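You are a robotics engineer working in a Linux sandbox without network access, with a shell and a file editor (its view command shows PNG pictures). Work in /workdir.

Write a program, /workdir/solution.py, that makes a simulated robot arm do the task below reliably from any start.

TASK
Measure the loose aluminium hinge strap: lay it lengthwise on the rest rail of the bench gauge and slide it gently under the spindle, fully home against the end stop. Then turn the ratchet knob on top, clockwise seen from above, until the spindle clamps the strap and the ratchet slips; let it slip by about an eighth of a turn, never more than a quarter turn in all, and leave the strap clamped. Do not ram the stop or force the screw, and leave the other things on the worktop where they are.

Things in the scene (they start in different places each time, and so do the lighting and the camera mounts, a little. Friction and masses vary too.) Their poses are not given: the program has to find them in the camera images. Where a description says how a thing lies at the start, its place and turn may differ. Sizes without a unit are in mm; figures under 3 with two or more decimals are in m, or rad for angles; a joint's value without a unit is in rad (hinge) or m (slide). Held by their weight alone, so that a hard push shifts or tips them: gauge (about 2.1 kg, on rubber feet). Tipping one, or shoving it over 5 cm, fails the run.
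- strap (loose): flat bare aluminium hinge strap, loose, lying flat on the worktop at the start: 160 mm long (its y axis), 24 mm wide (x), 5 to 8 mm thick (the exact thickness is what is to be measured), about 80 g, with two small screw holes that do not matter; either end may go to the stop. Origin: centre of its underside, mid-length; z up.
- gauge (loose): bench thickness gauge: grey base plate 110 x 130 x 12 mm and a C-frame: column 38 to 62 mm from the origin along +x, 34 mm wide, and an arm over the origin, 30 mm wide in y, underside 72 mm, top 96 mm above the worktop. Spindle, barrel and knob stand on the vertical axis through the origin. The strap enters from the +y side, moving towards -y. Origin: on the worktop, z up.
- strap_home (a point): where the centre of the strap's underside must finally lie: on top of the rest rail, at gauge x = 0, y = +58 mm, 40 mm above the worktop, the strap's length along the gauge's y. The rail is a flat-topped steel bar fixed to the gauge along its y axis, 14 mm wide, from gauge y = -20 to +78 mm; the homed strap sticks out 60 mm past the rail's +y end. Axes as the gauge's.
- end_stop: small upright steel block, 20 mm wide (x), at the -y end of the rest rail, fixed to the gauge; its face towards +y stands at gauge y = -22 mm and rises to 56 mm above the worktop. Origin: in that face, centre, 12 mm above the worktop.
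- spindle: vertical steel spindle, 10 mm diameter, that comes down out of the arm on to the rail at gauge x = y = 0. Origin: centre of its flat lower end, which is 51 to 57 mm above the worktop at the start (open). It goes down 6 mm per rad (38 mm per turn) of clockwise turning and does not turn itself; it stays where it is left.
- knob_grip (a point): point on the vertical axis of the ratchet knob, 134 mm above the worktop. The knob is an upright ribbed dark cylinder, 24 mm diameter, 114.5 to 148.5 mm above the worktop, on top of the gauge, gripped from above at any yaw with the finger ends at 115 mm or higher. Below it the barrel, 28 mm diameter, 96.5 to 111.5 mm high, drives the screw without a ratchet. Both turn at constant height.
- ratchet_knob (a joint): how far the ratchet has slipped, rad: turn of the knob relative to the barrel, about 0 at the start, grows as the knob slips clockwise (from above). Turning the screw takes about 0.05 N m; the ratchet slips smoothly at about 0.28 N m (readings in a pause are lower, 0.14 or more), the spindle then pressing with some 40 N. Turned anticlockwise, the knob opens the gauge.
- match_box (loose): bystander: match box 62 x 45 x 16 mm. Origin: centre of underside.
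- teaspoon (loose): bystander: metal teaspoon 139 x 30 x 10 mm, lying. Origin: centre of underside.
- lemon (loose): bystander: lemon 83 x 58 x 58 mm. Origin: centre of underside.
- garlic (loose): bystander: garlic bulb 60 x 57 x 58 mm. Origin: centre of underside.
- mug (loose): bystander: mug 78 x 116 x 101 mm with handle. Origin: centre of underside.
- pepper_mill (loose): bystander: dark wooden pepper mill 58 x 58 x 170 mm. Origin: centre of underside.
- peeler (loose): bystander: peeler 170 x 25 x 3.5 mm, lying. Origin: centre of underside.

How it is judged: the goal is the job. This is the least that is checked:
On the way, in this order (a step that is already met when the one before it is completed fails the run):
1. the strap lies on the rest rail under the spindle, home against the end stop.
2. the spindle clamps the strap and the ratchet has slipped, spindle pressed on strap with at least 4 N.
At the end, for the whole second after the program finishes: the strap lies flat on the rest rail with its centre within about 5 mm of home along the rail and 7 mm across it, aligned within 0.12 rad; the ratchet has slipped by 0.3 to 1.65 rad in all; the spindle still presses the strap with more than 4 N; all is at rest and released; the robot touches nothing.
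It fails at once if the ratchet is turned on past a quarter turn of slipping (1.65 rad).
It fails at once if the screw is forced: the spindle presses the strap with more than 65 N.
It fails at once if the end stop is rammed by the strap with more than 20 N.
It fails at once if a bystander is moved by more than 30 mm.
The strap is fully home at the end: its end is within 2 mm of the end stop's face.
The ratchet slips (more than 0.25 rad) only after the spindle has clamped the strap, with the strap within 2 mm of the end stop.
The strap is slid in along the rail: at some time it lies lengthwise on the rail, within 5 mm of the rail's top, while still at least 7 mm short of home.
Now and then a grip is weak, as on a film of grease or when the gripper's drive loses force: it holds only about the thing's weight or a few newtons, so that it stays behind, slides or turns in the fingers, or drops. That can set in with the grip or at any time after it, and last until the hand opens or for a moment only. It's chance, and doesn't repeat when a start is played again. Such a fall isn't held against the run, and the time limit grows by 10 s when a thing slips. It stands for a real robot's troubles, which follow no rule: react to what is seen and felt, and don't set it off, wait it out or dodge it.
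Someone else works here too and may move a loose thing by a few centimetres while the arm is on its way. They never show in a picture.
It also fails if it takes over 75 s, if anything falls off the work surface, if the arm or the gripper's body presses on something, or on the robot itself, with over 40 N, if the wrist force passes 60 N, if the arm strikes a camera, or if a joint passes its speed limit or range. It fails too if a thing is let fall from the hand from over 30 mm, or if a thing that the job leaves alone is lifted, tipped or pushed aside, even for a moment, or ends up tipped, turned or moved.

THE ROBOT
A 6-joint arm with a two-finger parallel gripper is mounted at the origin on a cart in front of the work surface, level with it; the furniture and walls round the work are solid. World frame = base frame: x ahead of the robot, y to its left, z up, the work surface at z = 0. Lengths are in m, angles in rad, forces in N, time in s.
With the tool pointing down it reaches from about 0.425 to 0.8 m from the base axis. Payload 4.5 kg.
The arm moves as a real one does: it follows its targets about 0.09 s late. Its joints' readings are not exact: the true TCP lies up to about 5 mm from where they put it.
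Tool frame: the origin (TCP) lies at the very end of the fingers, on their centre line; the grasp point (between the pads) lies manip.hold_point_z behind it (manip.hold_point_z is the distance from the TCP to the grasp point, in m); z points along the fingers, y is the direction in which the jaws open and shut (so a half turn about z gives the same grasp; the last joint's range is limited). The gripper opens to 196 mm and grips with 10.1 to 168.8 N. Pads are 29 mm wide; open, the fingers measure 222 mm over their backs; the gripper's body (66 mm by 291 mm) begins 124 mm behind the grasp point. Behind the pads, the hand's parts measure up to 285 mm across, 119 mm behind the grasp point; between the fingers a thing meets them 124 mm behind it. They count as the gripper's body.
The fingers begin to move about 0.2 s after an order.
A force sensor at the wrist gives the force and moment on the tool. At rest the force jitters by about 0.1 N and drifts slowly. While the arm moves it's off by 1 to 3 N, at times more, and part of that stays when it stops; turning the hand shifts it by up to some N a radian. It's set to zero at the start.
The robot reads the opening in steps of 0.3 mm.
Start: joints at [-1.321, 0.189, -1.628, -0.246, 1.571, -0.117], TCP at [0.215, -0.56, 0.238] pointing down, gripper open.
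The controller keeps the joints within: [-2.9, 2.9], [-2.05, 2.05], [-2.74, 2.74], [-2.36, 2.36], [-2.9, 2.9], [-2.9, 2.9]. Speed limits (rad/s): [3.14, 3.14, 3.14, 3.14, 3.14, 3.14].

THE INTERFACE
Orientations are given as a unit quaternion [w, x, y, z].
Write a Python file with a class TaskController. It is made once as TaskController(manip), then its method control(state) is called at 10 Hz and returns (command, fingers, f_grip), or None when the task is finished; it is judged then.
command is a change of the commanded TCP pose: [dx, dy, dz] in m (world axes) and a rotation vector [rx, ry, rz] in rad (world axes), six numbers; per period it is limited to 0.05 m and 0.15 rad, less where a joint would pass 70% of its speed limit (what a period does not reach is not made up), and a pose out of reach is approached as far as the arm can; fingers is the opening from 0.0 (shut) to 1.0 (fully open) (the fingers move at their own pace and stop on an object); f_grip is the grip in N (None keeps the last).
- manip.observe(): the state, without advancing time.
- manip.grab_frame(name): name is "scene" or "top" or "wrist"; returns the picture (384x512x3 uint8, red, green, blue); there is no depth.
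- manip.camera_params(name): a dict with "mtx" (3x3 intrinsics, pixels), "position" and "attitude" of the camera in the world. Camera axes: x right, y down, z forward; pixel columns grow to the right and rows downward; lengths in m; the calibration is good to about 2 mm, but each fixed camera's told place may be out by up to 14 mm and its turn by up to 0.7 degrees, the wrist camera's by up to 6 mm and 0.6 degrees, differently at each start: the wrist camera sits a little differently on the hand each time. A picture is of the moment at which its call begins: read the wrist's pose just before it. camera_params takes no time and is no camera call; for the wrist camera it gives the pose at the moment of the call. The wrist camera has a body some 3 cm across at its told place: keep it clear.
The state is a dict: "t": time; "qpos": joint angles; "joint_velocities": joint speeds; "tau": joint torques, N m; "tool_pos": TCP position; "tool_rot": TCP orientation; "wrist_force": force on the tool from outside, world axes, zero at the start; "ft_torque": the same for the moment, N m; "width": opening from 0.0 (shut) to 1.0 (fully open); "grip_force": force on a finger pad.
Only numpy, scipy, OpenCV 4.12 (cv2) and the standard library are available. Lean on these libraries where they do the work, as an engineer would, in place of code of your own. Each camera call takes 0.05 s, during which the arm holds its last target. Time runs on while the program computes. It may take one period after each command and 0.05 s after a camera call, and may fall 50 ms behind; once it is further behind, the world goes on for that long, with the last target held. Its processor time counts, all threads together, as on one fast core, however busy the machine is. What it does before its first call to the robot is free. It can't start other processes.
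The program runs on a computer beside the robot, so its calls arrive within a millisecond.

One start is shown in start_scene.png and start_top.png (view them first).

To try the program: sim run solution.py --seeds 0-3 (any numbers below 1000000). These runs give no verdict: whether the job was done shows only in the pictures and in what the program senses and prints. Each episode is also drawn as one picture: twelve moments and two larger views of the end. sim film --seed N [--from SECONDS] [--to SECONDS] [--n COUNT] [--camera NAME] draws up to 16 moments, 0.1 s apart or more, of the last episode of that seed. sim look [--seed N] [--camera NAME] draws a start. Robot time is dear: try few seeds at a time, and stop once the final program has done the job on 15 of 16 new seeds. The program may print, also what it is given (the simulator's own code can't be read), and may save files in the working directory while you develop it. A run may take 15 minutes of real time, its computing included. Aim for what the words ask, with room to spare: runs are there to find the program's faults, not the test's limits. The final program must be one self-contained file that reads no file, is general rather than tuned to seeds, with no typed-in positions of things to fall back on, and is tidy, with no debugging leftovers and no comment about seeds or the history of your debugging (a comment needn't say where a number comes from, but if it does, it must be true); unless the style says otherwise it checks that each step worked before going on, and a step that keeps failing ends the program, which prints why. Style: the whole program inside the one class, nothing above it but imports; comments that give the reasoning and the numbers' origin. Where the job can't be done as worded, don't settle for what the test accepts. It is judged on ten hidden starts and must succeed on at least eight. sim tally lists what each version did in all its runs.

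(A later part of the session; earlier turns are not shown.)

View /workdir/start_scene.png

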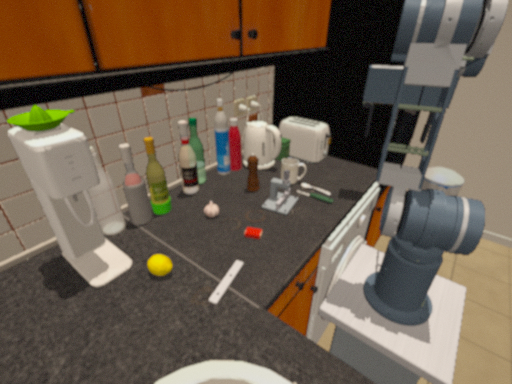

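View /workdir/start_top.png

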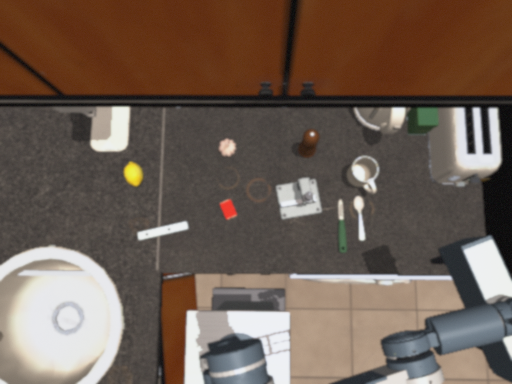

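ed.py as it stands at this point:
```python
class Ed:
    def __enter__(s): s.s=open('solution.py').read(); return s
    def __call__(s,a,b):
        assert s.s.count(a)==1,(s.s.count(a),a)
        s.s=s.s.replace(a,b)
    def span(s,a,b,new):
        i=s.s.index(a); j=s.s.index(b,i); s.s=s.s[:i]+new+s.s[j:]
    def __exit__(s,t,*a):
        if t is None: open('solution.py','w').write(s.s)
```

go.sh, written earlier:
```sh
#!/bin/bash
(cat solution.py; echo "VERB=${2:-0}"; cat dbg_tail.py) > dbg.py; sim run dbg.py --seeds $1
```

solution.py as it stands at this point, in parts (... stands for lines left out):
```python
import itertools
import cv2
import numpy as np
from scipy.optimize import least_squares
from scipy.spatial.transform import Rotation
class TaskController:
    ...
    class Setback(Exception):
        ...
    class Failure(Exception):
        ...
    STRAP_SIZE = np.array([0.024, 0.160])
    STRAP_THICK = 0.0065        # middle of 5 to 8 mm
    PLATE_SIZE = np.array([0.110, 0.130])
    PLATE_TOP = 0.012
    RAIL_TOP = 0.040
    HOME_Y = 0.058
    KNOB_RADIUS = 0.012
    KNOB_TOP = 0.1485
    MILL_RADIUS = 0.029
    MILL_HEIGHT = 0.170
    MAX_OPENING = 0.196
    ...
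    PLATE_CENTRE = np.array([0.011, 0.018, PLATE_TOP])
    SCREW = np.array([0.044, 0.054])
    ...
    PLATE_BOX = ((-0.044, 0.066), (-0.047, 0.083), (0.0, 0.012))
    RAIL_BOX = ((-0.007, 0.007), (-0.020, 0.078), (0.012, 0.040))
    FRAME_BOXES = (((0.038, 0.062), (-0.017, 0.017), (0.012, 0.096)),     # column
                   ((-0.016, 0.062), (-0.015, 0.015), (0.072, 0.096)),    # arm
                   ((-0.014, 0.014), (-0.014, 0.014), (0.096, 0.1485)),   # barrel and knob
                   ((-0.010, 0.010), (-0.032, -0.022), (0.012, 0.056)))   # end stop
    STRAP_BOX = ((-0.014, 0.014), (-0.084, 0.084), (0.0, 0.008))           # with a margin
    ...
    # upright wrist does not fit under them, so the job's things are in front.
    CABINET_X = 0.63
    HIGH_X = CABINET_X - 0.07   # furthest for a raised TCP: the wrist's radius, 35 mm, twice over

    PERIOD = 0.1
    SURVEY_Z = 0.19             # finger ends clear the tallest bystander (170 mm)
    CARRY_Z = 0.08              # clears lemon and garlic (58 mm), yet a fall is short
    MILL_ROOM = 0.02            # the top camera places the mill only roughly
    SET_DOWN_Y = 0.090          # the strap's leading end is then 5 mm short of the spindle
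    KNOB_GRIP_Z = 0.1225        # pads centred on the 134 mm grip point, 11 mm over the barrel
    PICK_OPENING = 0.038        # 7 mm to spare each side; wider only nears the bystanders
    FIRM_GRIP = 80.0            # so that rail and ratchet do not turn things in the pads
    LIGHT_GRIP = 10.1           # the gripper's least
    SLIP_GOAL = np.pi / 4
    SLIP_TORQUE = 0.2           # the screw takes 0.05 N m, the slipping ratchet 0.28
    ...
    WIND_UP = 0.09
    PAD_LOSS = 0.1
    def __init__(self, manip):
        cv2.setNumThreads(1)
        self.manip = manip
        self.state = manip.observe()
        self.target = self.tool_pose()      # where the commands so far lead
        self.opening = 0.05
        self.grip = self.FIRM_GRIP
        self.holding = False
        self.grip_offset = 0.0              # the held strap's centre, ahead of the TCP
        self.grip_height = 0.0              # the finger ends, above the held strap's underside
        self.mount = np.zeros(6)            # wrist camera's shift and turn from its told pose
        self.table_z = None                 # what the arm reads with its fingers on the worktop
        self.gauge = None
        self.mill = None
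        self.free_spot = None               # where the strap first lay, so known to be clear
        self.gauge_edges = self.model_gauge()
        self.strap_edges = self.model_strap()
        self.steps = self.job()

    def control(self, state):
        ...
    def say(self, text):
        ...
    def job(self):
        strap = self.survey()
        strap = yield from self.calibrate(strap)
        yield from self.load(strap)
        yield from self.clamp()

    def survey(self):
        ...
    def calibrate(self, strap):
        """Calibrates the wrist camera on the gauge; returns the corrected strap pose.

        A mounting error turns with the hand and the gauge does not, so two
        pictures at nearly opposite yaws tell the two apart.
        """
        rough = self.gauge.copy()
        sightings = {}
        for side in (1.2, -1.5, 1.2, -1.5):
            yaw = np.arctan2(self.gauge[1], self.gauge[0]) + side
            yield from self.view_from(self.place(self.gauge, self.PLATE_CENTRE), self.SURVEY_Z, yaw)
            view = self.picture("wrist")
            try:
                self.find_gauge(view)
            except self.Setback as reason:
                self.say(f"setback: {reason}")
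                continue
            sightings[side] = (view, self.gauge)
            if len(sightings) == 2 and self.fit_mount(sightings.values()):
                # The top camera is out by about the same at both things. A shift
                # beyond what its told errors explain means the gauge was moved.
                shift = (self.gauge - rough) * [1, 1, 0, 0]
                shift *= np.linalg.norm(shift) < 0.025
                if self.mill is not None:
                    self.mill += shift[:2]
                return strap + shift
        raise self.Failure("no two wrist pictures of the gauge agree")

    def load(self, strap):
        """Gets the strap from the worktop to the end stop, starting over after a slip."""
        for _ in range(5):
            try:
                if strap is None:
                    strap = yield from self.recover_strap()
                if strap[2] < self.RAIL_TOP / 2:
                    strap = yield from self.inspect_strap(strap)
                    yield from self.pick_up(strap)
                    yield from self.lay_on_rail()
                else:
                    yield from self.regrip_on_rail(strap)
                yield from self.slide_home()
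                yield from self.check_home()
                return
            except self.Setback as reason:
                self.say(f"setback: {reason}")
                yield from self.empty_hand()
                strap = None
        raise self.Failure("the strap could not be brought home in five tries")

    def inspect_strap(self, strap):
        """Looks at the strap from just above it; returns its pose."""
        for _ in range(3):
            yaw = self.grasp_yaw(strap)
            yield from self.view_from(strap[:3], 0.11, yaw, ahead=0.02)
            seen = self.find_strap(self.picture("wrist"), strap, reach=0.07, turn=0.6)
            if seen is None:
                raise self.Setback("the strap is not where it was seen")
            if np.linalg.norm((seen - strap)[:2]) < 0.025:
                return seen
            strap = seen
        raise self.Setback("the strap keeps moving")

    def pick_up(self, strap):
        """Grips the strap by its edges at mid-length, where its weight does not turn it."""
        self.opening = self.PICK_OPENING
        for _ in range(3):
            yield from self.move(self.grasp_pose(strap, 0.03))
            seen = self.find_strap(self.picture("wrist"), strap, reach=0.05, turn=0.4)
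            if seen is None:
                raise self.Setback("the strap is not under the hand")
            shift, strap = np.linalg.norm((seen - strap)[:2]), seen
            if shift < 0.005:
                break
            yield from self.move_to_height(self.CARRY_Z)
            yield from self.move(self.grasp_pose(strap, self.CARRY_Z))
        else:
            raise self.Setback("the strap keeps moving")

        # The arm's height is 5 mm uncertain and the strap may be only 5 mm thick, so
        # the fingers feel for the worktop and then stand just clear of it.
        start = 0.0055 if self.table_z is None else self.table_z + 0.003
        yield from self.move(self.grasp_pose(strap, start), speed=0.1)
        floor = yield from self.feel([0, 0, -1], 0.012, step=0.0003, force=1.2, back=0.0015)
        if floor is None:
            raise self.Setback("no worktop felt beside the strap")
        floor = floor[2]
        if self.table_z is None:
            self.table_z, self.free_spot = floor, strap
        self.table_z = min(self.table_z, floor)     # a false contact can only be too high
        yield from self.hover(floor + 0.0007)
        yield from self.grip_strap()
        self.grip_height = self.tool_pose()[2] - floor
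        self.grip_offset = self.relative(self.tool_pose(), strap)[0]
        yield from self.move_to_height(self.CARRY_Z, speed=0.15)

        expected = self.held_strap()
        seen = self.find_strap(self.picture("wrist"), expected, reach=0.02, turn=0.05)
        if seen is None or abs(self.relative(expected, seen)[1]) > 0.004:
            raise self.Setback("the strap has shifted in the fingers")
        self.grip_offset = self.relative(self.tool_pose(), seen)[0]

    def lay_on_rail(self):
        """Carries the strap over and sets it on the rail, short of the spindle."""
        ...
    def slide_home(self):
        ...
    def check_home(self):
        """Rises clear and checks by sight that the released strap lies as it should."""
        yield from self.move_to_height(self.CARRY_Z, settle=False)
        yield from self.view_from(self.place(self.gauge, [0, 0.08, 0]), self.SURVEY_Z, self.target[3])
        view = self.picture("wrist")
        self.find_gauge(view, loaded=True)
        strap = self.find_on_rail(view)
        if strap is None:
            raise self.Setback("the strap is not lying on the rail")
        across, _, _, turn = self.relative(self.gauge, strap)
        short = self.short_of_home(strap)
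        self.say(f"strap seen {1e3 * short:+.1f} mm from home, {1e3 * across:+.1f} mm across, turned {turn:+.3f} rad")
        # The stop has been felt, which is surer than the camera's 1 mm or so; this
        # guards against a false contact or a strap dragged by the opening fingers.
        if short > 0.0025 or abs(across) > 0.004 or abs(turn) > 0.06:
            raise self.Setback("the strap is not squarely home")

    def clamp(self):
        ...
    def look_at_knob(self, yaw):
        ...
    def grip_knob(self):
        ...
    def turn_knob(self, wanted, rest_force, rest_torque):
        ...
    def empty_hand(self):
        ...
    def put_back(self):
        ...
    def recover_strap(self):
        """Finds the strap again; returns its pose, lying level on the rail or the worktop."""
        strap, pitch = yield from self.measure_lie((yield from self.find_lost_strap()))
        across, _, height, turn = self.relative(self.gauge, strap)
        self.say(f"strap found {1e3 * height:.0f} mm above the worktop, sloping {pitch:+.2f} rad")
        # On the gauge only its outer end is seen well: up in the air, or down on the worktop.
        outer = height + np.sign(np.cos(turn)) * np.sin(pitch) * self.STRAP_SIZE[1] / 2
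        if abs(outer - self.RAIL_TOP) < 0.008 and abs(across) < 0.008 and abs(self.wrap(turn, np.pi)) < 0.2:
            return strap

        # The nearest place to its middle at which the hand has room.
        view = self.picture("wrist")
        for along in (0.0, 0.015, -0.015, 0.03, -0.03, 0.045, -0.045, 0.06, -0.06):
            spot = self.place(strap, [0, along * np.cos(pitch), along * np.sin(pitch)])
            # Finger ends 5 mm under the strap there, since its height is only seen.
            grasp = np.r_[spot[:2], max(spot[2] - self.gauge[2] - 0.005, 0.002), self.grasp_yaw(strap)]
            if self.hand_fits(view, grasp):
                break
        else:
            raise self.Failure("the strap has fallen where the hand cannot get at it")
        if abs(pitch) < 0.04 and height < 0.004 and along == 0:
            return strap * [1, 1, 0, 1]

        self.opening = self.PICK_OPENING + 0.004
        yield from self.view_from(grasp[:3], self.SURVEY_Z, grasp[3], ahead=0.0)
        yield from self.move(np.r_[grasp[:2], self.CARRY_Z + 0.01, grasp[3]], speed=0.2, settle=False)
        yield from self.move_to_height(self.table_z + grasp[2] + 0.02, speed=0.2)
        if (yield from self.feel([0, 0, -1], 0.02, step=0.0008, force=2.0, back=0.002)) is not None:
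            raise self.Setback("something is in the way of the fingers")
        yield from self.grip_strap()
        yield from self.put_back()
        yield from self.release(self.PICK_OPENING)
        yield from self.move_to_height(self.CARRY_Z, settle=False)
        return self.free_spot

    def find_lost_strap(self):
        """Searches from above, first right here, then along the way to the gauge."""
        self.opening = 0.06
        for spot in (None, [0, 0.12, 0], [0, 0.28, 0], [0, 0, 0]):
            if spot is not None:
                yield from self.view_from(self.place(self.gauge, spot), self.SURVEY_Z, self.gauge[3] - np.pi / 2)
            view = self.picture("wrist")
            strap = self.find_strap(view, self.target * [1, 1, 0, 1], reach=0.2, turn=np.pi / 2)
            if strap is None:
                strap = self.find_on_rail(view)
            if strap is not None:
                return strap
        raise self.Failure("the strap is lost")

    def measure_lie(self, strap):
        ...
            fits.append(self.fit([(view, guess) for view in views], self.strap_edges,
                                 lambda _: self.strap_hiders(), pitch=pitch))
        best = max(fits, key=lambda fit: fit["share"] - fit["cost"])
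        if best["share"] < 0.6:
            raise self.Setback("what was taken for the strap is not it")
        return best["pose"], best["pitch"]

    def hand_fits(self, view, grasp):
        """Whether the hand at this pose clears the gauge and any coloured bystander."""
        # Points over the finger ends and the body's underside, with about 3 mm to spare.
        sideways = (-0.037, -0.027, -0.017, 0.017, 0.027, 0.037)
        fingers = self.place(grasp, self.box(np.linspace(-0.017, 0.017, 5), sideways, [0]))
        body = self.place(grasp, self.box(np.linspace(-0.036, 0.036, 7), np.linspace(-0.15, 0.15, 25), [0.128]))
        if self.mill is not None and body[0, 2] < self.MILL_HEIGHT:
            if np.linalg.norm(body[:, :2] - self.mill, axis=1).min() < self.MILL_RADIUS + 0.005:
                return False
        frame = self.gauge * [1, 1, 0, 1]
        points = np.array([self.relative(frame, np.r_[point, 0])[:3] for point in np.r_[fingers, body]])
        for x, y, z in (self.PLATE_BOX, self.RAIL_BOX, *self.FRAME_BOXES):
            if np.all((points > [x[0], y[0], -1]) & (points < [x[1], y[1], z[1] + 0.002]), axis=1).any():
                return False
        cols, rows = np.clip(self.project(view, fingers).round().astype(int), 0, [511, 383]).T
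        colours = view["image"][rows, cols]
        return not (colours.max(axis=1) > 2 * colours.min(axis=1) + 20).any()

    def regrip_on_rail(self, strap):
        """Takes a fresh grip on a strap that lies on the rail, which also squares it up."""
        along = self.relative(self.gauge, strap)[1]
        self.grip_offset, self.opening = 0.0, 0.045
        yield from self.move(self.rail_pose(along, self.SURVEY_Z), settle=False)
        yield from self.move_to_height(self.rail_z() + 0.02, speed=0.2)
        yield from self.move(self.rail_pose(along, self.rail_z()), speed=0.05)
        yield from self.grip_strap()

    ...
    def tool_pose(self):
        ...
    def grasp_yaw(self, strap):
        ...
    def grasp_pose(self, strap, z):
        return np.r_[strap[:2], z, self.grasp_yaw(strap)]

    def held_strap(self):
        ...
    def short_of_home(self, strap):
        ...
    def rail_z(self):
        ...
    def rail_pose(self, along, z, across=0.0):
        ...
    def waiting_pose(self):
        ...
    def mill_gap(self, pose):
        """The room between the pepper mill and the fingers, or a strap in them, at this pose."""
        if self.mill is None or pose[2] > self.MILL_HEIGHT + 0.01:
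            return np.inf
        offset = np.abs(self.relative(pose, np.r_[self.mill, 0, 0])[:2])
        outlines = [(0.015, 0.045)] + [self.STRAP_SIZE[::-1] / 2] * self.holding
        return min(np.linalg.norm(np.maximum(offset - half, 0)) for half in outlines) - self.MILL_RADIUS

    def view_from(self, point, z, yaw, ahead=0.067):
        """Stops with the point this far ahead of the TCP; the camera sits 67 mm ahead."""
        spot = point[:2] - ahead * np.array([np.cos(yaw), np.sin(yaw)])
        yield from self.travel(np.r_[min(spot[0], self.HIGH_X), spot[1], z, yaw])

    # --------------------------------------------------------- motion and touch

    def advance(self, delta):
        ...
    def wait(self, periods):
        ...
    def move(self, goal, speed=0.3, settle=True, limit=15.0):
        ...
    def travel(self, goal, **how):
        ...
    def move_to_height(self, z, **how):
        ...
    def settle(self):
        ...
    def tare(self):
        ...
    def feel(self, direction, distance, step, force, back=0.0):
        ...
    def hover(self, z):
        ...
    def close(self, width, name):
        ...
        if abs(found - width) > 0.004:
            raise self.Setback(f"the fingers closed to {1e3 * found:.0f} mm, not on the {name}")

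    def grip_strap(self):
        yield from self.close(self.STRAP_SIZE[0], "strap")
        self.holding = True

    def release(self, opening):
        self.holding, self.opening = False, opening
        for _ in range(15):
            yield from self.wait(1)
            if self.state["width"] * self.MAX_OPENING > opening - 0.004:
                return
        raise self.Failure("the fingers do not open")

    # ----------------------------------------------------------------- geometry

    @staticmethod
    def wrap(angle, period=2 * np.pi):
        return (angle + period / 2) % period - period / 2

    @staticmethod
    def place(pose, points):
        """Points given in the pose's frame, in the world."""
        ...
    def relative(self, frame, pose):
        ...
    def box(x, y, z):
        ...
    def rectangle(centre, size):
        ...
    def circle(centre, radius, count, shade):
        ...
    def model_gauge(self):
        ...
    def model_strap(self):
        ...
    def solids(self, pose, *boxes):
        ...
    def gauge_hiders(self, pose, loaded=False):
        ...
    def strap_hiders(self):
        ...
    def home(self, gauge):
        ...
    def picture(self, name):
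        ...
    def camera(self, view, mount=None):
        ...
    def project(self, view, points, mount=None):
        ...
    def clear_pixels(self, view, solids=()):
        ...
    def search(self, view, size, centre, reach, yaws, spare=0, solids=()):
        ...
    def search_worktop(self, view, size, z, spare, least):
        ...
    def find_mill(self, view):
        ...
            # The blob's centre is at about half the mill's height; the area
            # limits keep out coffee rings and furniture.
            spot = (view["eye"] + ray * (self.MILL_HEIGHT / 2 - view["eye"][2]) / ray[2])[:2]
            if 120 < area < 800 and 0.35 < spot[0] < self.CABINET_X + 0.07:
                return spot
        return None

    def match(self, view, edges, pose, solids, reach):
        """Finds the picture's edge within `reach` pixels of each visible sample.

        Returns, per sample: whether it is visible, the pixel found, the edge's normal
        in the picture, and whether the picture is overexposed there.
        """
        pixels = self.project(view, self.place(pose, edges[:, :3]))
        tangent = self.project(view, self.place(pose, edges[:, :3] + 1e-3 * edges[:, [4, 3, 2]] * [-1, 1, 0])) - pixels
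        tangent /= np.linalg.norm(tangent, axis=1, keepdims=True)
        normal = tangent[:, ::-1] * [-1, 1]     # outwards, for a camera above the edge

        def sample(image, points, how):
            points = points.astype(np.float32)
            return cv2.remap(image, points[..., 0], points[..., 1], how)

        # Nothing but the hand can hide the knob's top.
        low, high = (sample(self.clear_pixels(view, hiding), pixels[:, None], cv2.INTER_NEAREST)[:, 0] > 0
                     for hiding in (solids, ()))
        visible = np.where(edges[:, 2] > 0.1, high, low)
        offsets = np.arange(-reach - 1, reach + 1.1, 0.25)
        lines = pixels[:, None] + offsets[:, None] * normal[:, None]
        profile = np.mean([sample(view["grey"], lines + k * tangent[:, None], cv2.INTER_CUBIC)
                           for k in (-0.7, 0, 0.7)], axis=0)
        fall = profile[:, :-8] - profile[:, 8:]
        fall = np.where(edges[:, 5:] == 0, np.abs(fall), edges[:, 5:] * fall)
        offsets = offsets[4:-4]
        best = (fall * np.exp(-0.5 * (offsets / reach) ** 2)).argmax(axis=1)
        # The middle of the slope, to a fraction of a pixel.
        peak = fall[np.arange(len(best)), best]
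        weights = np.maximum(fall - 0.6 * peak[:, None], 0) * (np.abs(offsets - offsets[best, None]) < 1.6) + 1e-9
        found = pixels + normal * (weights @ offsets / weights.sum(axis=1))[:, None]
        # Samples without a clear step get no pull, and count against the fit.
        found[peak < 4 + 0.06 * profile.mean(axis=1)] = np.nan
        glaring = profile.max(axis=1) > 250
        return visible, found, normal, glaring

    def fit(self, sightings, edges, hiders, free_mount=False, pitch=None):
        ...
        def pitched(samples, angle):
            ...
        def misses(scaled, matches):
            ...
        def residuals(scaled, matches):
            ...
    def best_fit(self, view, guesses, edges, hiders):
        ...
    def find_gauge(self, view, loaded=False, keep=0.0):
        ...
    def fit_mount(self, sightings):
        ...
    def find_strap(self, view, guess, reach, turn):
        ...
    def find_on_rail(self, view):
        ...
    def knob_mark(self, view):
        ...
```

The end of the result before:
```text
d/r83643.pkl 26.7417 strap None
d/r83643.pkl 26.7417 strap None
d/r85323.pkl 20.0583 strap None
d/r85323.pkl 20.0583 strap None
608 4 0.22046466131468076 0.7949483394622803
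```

```bash
cd /workdir; sim run solution.py --seeds 1003 | grep -v drawn; sim run solution.py --seeds 2001-2008 | grep -v drawn
```

```text
seed 1003: ran (36.95 s, 0.6 s of it while the program computed)
  peaks (forces smoothed over 0.04 s; joint_speed as a share of its limit): {'wrist_N': 13.38, 'joint_speed': 0.44}; upsets: ['strap was moved 34 mm at 6.1 s']
  printed:
    [18.9 s] strap on the rail, +0.1 mm from the expected height
    [24.1 s] end stop felt, -0.3 mm from where it was seen
    [25.4 s] strap seen +1.1 mm from home, -0.6 mm across, turned -0.002 rad
    [35.6 s] hand turned 1.89 rad; ratchet slip 0.78 rad by feel, 0.67 by the mark
    [35.6 s] done: the strap is home and clamped
1 run
seed 2001: ran (40.2 s, 1.2 s of it while the program computed)
  peaks (forces smoothed over 0.04 s; joint_speed as a share of its limit): {'wrist_N': 11.52, 'joint_speed': 0.43}
  printed:
    [20.8 s] strap on the rail, +0.3 mm from the expected height
    [26.1 s] end stop felt, -0.1 mm from where it was seen
    [27.5 s] strap seen +0.9 mm from home, +0.6 mm across, turned -0.001 rad
    [38.9 s] hand turned 2.66 rad; ratchet slip 0.78 rad by feel, 0.68 by the mark
    [38.9 s] done: the strap is home and clamped
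seed 2002: ran (37.12 s, 1.12 s of it while the program computed)
  peaks (forces smoothed over 0.04 s; joint_speed as a share of its limit): {'wrist_N': 12.55, 'joint_speed': 0.45}
  printed:
    [18.6 s] strap on the rail, -0.7 mm from the expected height
    [23.7 s] end stop felt, +0.7 mm from where it was seen
    [25.1 s] strap seen +1.0 mm from home, +0.2 mm across, turned +0.002 rad
    [35.8 s] hand turned 2.01 rad; ratchet slip 0.78 rad by feel, 0.76 by the mark
    [35.8 s] done: the strap is home and clamped
seed 2003: ran (39.68 s, 1.08 s of it while the program computed)
  peaks (forces smoothed over 0.04 s; joint_speed as a share of its limit): {'wrist_N': 13.6, 'joint_speed': 0.45}
  printed:
    [20.4 s] strap on the rail, +0.2 mm from the expected height
    [25.6 s] end stop felt, -0.0 mm from where it was seen
    [27.0 s] strap seen -0.3 mm from home, -0.1 mm across, turned -0.004 rad
    [38.3 s] hand turned 2.61 rad; ratchet slip 0.78 rad by feel, 0.69 by the mark
    [38.3 s] done: the strap is home and clamped
seed 2004: ran (39.07 s, 0.92 s of it while the program computed)
  peaks (forces smoothed over 0.04 s; joint_speed as a share of its limit): {'wrist_N': 8.17, 'joint_speed': 0.43}; upsets: ['strap was moved 35 mm at 6.5 s']
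  printed:
    [19.2 s] strap on the rail, +0.1 mm from the expected height
    [24.5 s] end stop felt, -0.1 mm from where it was seen
    [25.9 s] strap seen +1.9 mm from home, +0.2 mm across, turned +0.001 rad
    [37.7 s] hand turned 2.73 rad; ratchet slip 0.78 rad by feel, 0.72 by the mark
    [37.7 s] done: the strap is home and clamped
seed 2005: ran (38.34 s, 0.79 s of it while the program computed)
  peaks (forces smoothed over 0.04 s; joint_speed as a share of its limit): {'wrist_N': 19.53, 'joint_speed': 0.44}; upsets: ['strap was moved 27 mm at 6.7 s']
  printed:
    [18.3 s] strap on the rail, -0.0 mm from the expected height
    [23.5 s] end stop felt, +0.1 mm from where it was seen
    [24.9 s] strap seen +0.5 mm from home, +0.7 mm across, turned +0.001 rad
    [37.0 s] hand turned 2.91 rad; ratchet slip 0.78 rad by feel, 0.70 by the mark
    [37.0 s] done: the strap is home and clamped
seed 2006: stopped at 8.89 s: the force at the wrist passed 60 N (8.89 s, 1.27 s of it while the program computed)
  peaks (forces smoothed over 0.04 s; joint_speed as a share of its limit): {'wrist_N': 70.25, 'joint_speed': 0.41}; upsets: ['strap was moved 24 mm at 7.3 s']
seed 2007: ran (37.66 s, 0.91 s of it while the program computed)
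  peaks (forces smoothed over 0.04 s; joint_speed as a share of its limit): {'wrist_N': 16.57, 'joint_speed': 0.44}; upsets: ['strap was moved 34 mm at 6.7 s']
  printed:
    [18.8 s] strap on the rail, +0.0 mm from the expected height
    [24.0 s] end stop felt, +0.2 mm from where it was seen
    [25.4 s] strap seen +1.0 mm from home, +0.4 mm across, turned +0.009 rad
    [36.3 s] hand turned 2.19 rad; ratchet slip 0.78 rad by feel, 0.74 by the mark
    [36.3 s] done: the strap is home and clamped
seed 2008: ran (40.15 s, 0.65 s of it while the program computed)
  peaks (forces smoothed over 0.04 s; joint_speed as a share of its limit): {'wrist_N': 10.13, 'joint_speed': 0.43}
  printed:
    [20.1 s] strap on the rail, +0.4 mm from the expected height
    [25.2 s] end stop felt, +0.4 mm from where it was seen
    [26.6 s] strap seen +0.7 mm from home, -0.0 mm across, turned +0.003 rad
    [38.8 s] hand turned 2.79 rad; ratchet slip 0.78 rad by feel, 0.82 by the mark
    [38.8 s] done: the strap is home and clamped
8 run
```

```bash
cd /workdir; sim film --seed 2006 --from 7 --to 8.9 --n 9 --camera wrist
```

```bash
cd /workdir; sleep 5; cp $(ls -t pics/part*2006* | head -1) a.png; python3 -c "
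import cv2,glob,numpy as np
cv2.imwrite('m.png',np.vstack([cv2.imread('a.png'),cv2.imread(glob.glob('pics/film*2006.png')[0])]))"
```

View /workdir/m.png

```text
picture: /workdir/pics/part_2_2006.png
```

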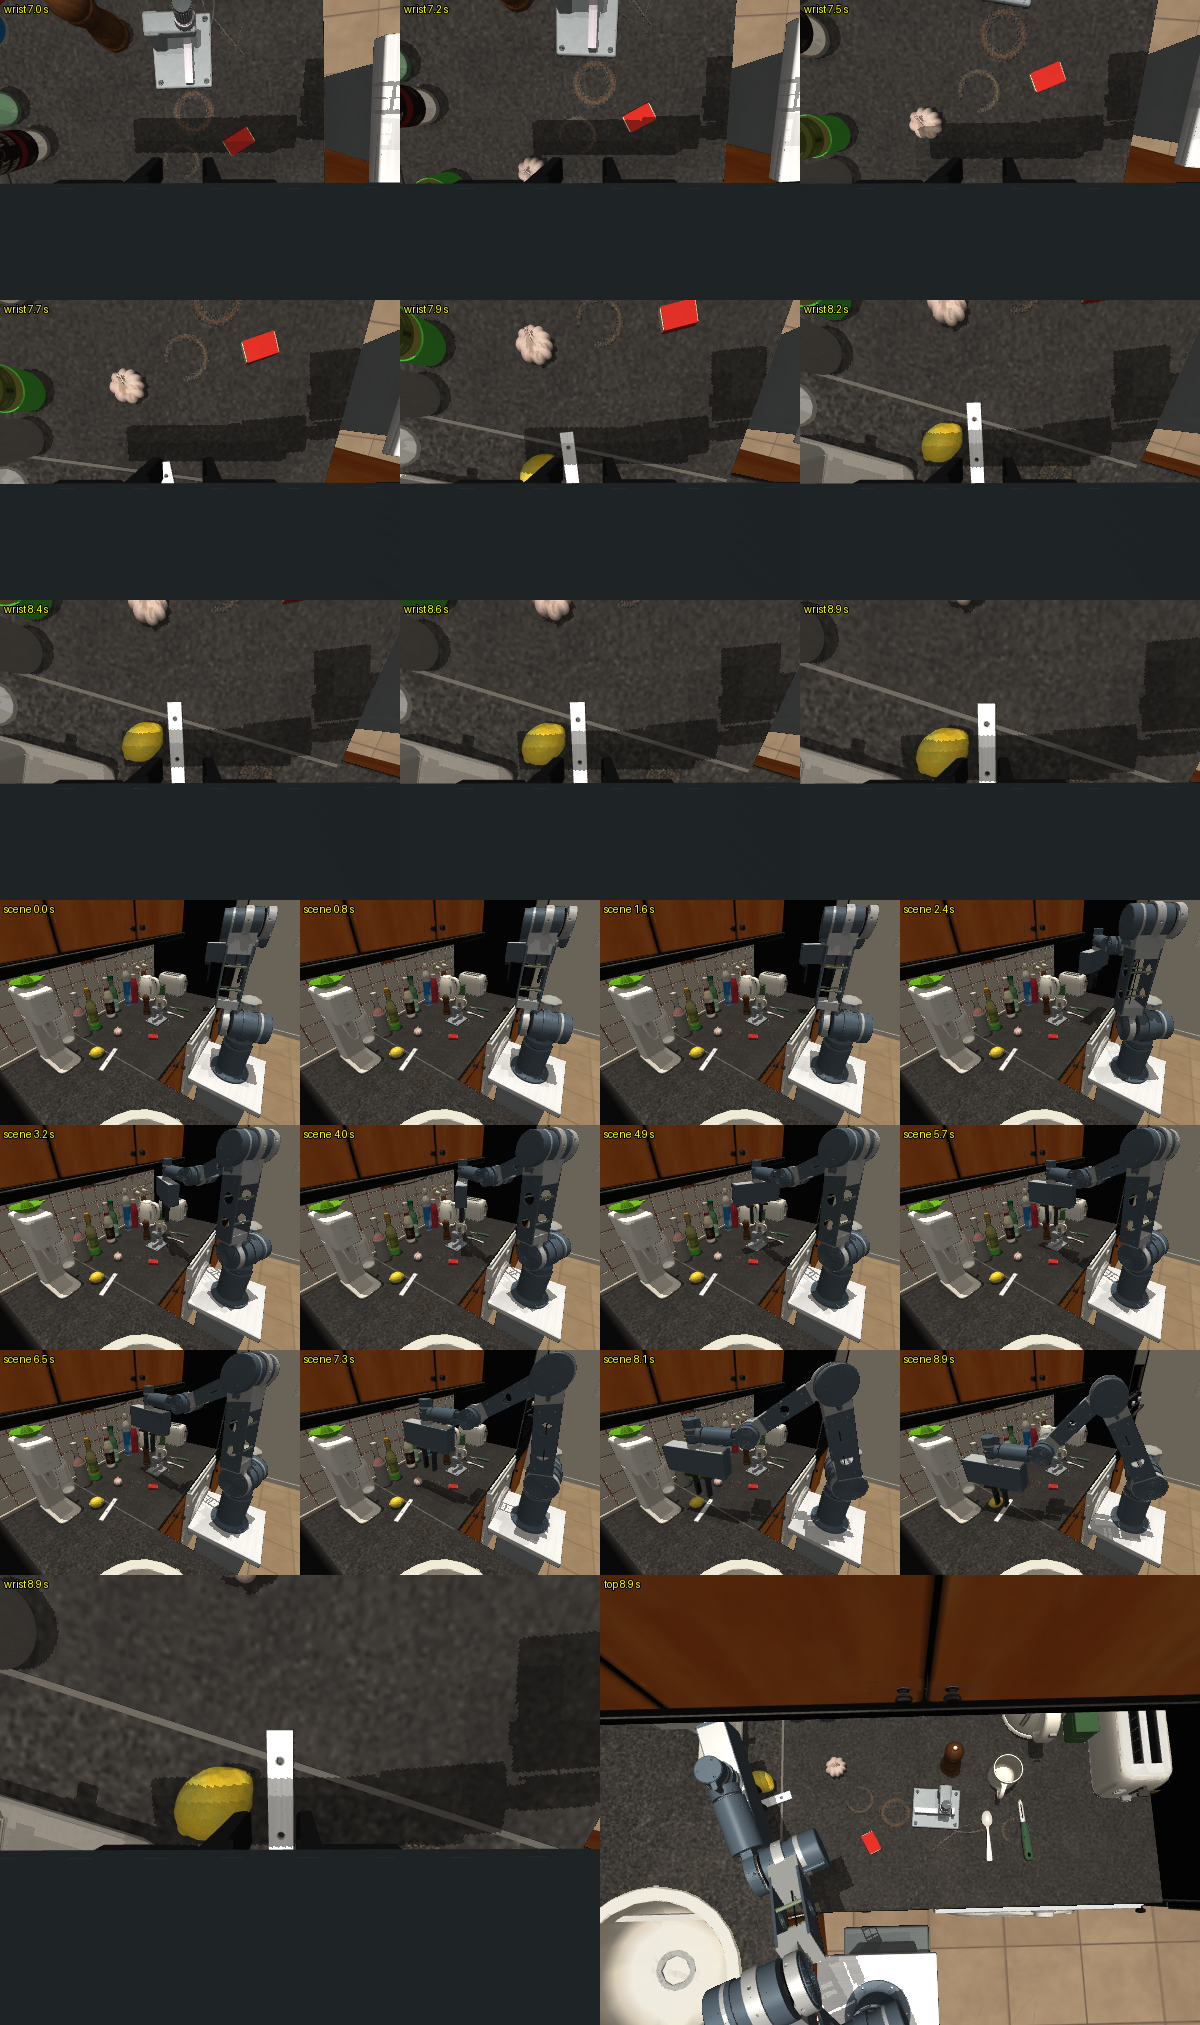

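```bash
cd /workdir; python3 - <<'E'
from ed import Ed
with Ed() as r:
    r('''        strap = yield from self.calibrate(strap)
        yield from self.load(strap)''','''        self.free_spot = yield from self.calibrate(strap)
        yield from self.load(self.free_spot)''')
    r("# where the strap first lay, so known to be clear","# where the strap has lain with room around it")
    r('''                    strap = yield from self.inspect_strap(strap)
''','')
    r.span('    def inspect_strap',"        # The arm's height is 5 mm",'''    def approach_strap(self, strap):
        """Lowers the open fingers to 30 mm over the chosen grip; returns the strap's pose."""
        for _ in range(4):
            self.opening = 0.13     # wide, so that the fingers hide nothing beside the strap
            yield from self.view_from(strap[:3], self.LOOK_Z, self.grasp_yaw(strap), ahead=0.02)
            view = self.picture("wrist")
            expected, strap = strap, self.find_strap(view, strap, reach=0.07, turn=0.6)
            if strap is None:
                raise self.Setback("the strap is not where it was seen")
            if np.linalg.norm((strap - expected)[:2]) > 0.02:
                continue            # it has been moved: centre the view on it first
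            self.choose_grip(view, strap)
            self.opening = self.PICK_OPENING
            yield from self.move(self.grasp_pose(strap, self.LOOK_Z), settle=False)
            yield from self.await_fingers()
            yield from self.move_to_height(0.03, speed=0.15)
            expected, strap = strap, self.find_strap(self.picture("wrist"), strap, reach=0.05, turn=0.4)
            if strap is None:
                raise self.Setback("the strap is not under the hand")
            if np.linalg.norm((strap - expected)[:2]) < 0.004:
                return strap
            yield from self.move_to_height(self.LOOK_Z)
        raise self.Setback("the strap keeps moving")

    def choose_grip(self, view, strap, pitch=0.0):
        """Sets the grip offset and returns the grasp, its z counted from the worktop.

        Mid-length is best, as the strap's weight does not turn it there. Failing
        that, behind the middle, where the fingers stay clear of the gauge's frame.
        """
        blocked = self.obstacles(view, strap)
        for self.grip_offset in (0, 0.01, -0.01, 0.02, 0.03, 0.04, 0.05, 0.06, -0.02, -0.03, -0.04, -0.05, -0.06):
            grasp = self.grasp_pose(strap, 0.0)
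            underside = strap[2] - self.gauge[2] + np.tan(pitch) * self.relative(strap, grasp)[1]
            # Finger ends 5 mm under a raised strap, since its height is only seen.
            grasp[2] = max(underside - 0.005, 0.002)
            if self.hand_fits(view, blocked, grasp):
                return grasp
        raise self.Failure("the strap lies where the hand cannot get at it without touching something")

    def hand_fits(self, view, blocked, grasp):
        """Whether the open hand at this pose clears the gauge and the bystanders."""
        # Points over the finger ends and the body's underside, with 3 to 5 mm to spare.
        sideways = (-0.037, -0.031, -0.025, 0.025, 0.031, 0.037)
        fingers = self.place(grasp, self.box(np.linspace(-0.018, 0.018, 9), sideways, [0]))
        body = self.place(grasp, self.box(np.linspace(-0.036, 0.036, 7), np.linspace(-0.15, 0.15, 25), [0.128]))
        if self.mill is not None and body[0, 2] < self.MILL_HEIGHT:
            if np.linalg.norm(body[:, :2] - self.mill, axis=1).min() < self.MILL_RADIUS + 0.005:
                return False
        frame = self.gauge * [1, 1, 0, 1]
        points = np.array([self.relative(frame, np.r_[point, 0])[:3] for point in np.r_[fingers, body]])
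        for x, y, z in (self.PLATE_BOX, self.RAIL_BOX, *self.FRAME_BOXES):
            if np.all((points > [x[0], y[0], -1]) & (points < [x[1], y[1], z[1] + 0.002]), axis=1).any():
                return False
        # Lemon and garlic are widest about 25 mm up.
        pixels = self.project(view, np.c_[fingers[:, :2], np.full(len(fingers), 0.025)])
        cols, rows = np.clip(pixels.round().astype(int), 0, np.array(blocked.shape[::-1]) - 1).T
        return not blocked[rows, cols].any()

    def pick_up(self, strap):
        """Grips the strap by its edges, lifts it and checks that it has come along."""
        strap = yield from self.approach_strap(strap)
        if self.grip_offset == 0 and self.table_z is None:
            self.free_spot = strap
''')
    r('''        if self.table_z is None:
            self.table_z, self.free_spot = floor, strap
        self.table_z = min(self.table_z, floor)     # a false contact can only be too high
''','''        # A false contact can only be too high, so the lowest counts.
        self.table_z = floor if self.table_z is None else min(self.table_z, floor)
''')
    r('''        self.grip_offset = self.relative(self.tool_pose(), seen)[0]
''','''        self.grip_offset = self.relative(self.tool_pose(), seen)[0]
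        if self.grip_offset < -0.016:
            raise self.Setback("held this far forward, the fingers would come too near the gauge's frame")
''')
    r.span('''        # The nearest place to its middle''','''        self.opening = self.PICK_OPENING + 0.004''','''        if abs(pitch) < 0.04 and height < 0.004:
            return strap * [1, 1, 0, 1]

        # It is propped up on something: take it as it lies and lay it flat first.
        grasp = self.choose_grip(self.picture("wrist"), strap, pitch)
''')
    r("        self.opening = self.PICK_OPENING + 0.004\n","        self.opening = self.PICK_OPENING\n")
    r("""            return strap

        if abs(pitch)""","""            return strap
        if abs(pitch)""")
    r('''        yield from self.move_to_height(self.CARRY_Z, settle=False)
        return self.free_spot''','''        yield from self.move_to_height(self.LOOK_Z, settle=False)
        return self.free_spot''')
    r("        self.opening = 0.06\n        for spot","        self.opening = 0.13\n        for spot")
    i=r.s.rindex('    def hand_fits'); j=r.s.index('    def regrip_on_rail'); r.s=r.s[:i]+r.s[j:]
    r('''        return np.r_[strap[:2], z, self.grasp_yaw(strap)]''','''        yaw = self.grasp_yaw(strap)
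        return np.r_[strap[:2] - self.grip_offset * np.array([np.cos(yaw), np.sin(yaw)]), z, yaw]''')
    r.span("        offset = np.abs(self.relative(pose, np.r_[self.mill","\n    def view_from",'''        mill = self.relative(pose, np.r_[self.mill, 0, 0])[:2]
        outlines = [((0, 0), (0.015, self.opening / 2 + 0.02))]
        if self.holding:
            outlines = [((0, 0), (0.015, 0.03)), ((self.grip_offset, 0), self.STRAP_SIZE[::-1] / 2)]
        gaps = [np.linalg.norm(np.maximum(np.abs(mill - centre) - half, 0)) for centre, half in outlines]
        return min(gaps) - self.MILL_RADIUS
''')
    r.span("    def release(self","    # ----------------------------------------------------------------- geometry",'''    def release(self, opening):
        self.holding, self.opening = False, opening
        yield from self.await_fingers()

    def await_fingers(self):
        for _ in range(15):
            yield from self.wait(1)
            if abs(self.state["width"] * self.MAX_OPENING - self.opening) < 0.003:
                return
        raise self.Failure("the fingers do not reach their opening")

''')
    r('''    MILL_ROOM =''','''    LOOK_Z = 0.11               # from here the strap and its neighbours fill the wrist picture
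    MILL_ROOM =''')
    r('''    def match(self''','''    def obstacles(self, view, strap):
        """A mask of things on the dark worktop: strongly coloured, or nearly as bright as the strap."""
        grey = view["grey"]
        line = self.place(strap, self.box([0], np.linspace(-0.075, 0.075, 16), [self.STRAP_THICK]))
        pixels = np.float32([self.project(view, line)])
        metal = cv2.remap(grey, pixels[..., 0], pixels[..., 1], cv2.INTER_LINEAR).max()
        things = (view["image"].max(axis=2) > 2 * grey + 20) | (grey > 0.75 * metal)
        # Opening the mask removes the worktop's seam and stains.
        return cv2.morphologyEx(things.astype(np.uint8), cv2.MORPH_OPEN, np.ones((7, 7), np.uint8)) > 0

    def match(self''')
    r('''        blocked = self.obstacles(view, strap)
        for self.grip_offset in (0, 0.01, -0.01, 0.02, 0.03, 0.04, 0.05, 0.06, -0.02, -0.03, -0.04, -0.05, -0.06):
''','''        blocked = self.obstacles(view, strap)
        for millimetres in (0, 10, -10, 20, 30, 40, 50, 60, -20, -30, -40, -50, -60):
            self.grip_offset = millimetres / 1000
''')
    r('''            if self.hand_fits(view, blocked, grasp):
''','''            if self.hand_fits(view, blocked, grasp):
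                if millimetres:
                    self.say(f"no room at the strap's middle: gripping {abs(millimetres)} mm from it")
''')
E
./go.sh 2006,81,88 | grep -v drawn;  sim film --seed 2006 --from 8 --to 16 --n 9 --camera wrist
```

```text
seed 2006: stopped at 9.12 s: the arm or the gripper's body pressed on something with over 40 N (gripper body/arm wrist3 on soda_maker_c0) (9.12 s, 0.65 s of it while the program computed)
  peaks (forces smoothed over 0.04 s; joint_speed as a share of its limit): {'wrist_N': 42.66, 'joint_speed': 0.41}; upsets: ['strap was moved 24 mm at 6.6 s']
  printed:
    [ 8.2 s] no room at the strap's middle: gripping 20 mm from it
       F 9.1 [-42.2337 -19.9659  15.8189] ['job', 'load', 'pick_up', 'approach_strap', 'move_to_height', 'move']
seed 81: ran (39.33 s, 0.63 s of it while the program computed)
  peaks (forces smoothed over 0.04 s; joint_speed as a share of its limit): {'wrist_N': 9.82, 'joint_speed': 0.44}
  printed:
       grip 13.6 80.0 w22.6 ['load', 'pick_up']
    [19.9 s] strap on the rail, +0.2 mm from the expected height
    [25.1 s] end stop felt, -0.2 mm from where it was seen
    [26.5 s] strap seen +1.2 mm from home, +1.0 mm across, turned -0.003 rad
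       grip 31.7 80.0 w23.0 ['clamp', 'grip_knob']
    [38.0 s] hand turned 2.61 rad; ratchet slip 0.78 rad by feel, 0.69 by the mark
    [38.0 s] done: the strap is home and clamped
    tag 72160
seed 88: ran (37.46 s, 0.61 s of it while the program computed)
  peaks (forces smoothed over 0.04 s; joint_speed as a share of its limit): {'wrist_N': 15.5, 'joint_speed': 0.44}; upsets: ['strap was moved 24 mm at 4.1 s']
  printed:
    [ 7.6 s] no room at the strap's middle: gripping 40 mm from it
       grip 13.4 80.0 w22.6 ['load', 'pick_up']
       grip 13.6 12.6 w23.6 ['load', 'pick_up']
       grip 13.7 12.0 w23.6 ['load', 'pick_up']
       grip 13.8 80.0 w22.6 ['load', 'pick_up']
    [17.9 s] strap on the rail, +2.2 mm from the expected height
    [23.2 s] end stop felt, +1.8 mm from where it was seen
    [24.6 s] strap seen +0.9 mm from home, +0.7 mm across, turned +0.001 rad
       grip 29.7 80.0 w23.0 ['clamp', 'grip_knob']
    [36.1 s] hand turned 2.67 rad; ratchet slip 0.78 rad by feel, 0.68 by the mark
    [36.1 s] done: the strap is home and clamped
    tag 99725
3 run
picture: /workdir/pics/part_3_2006.png
```

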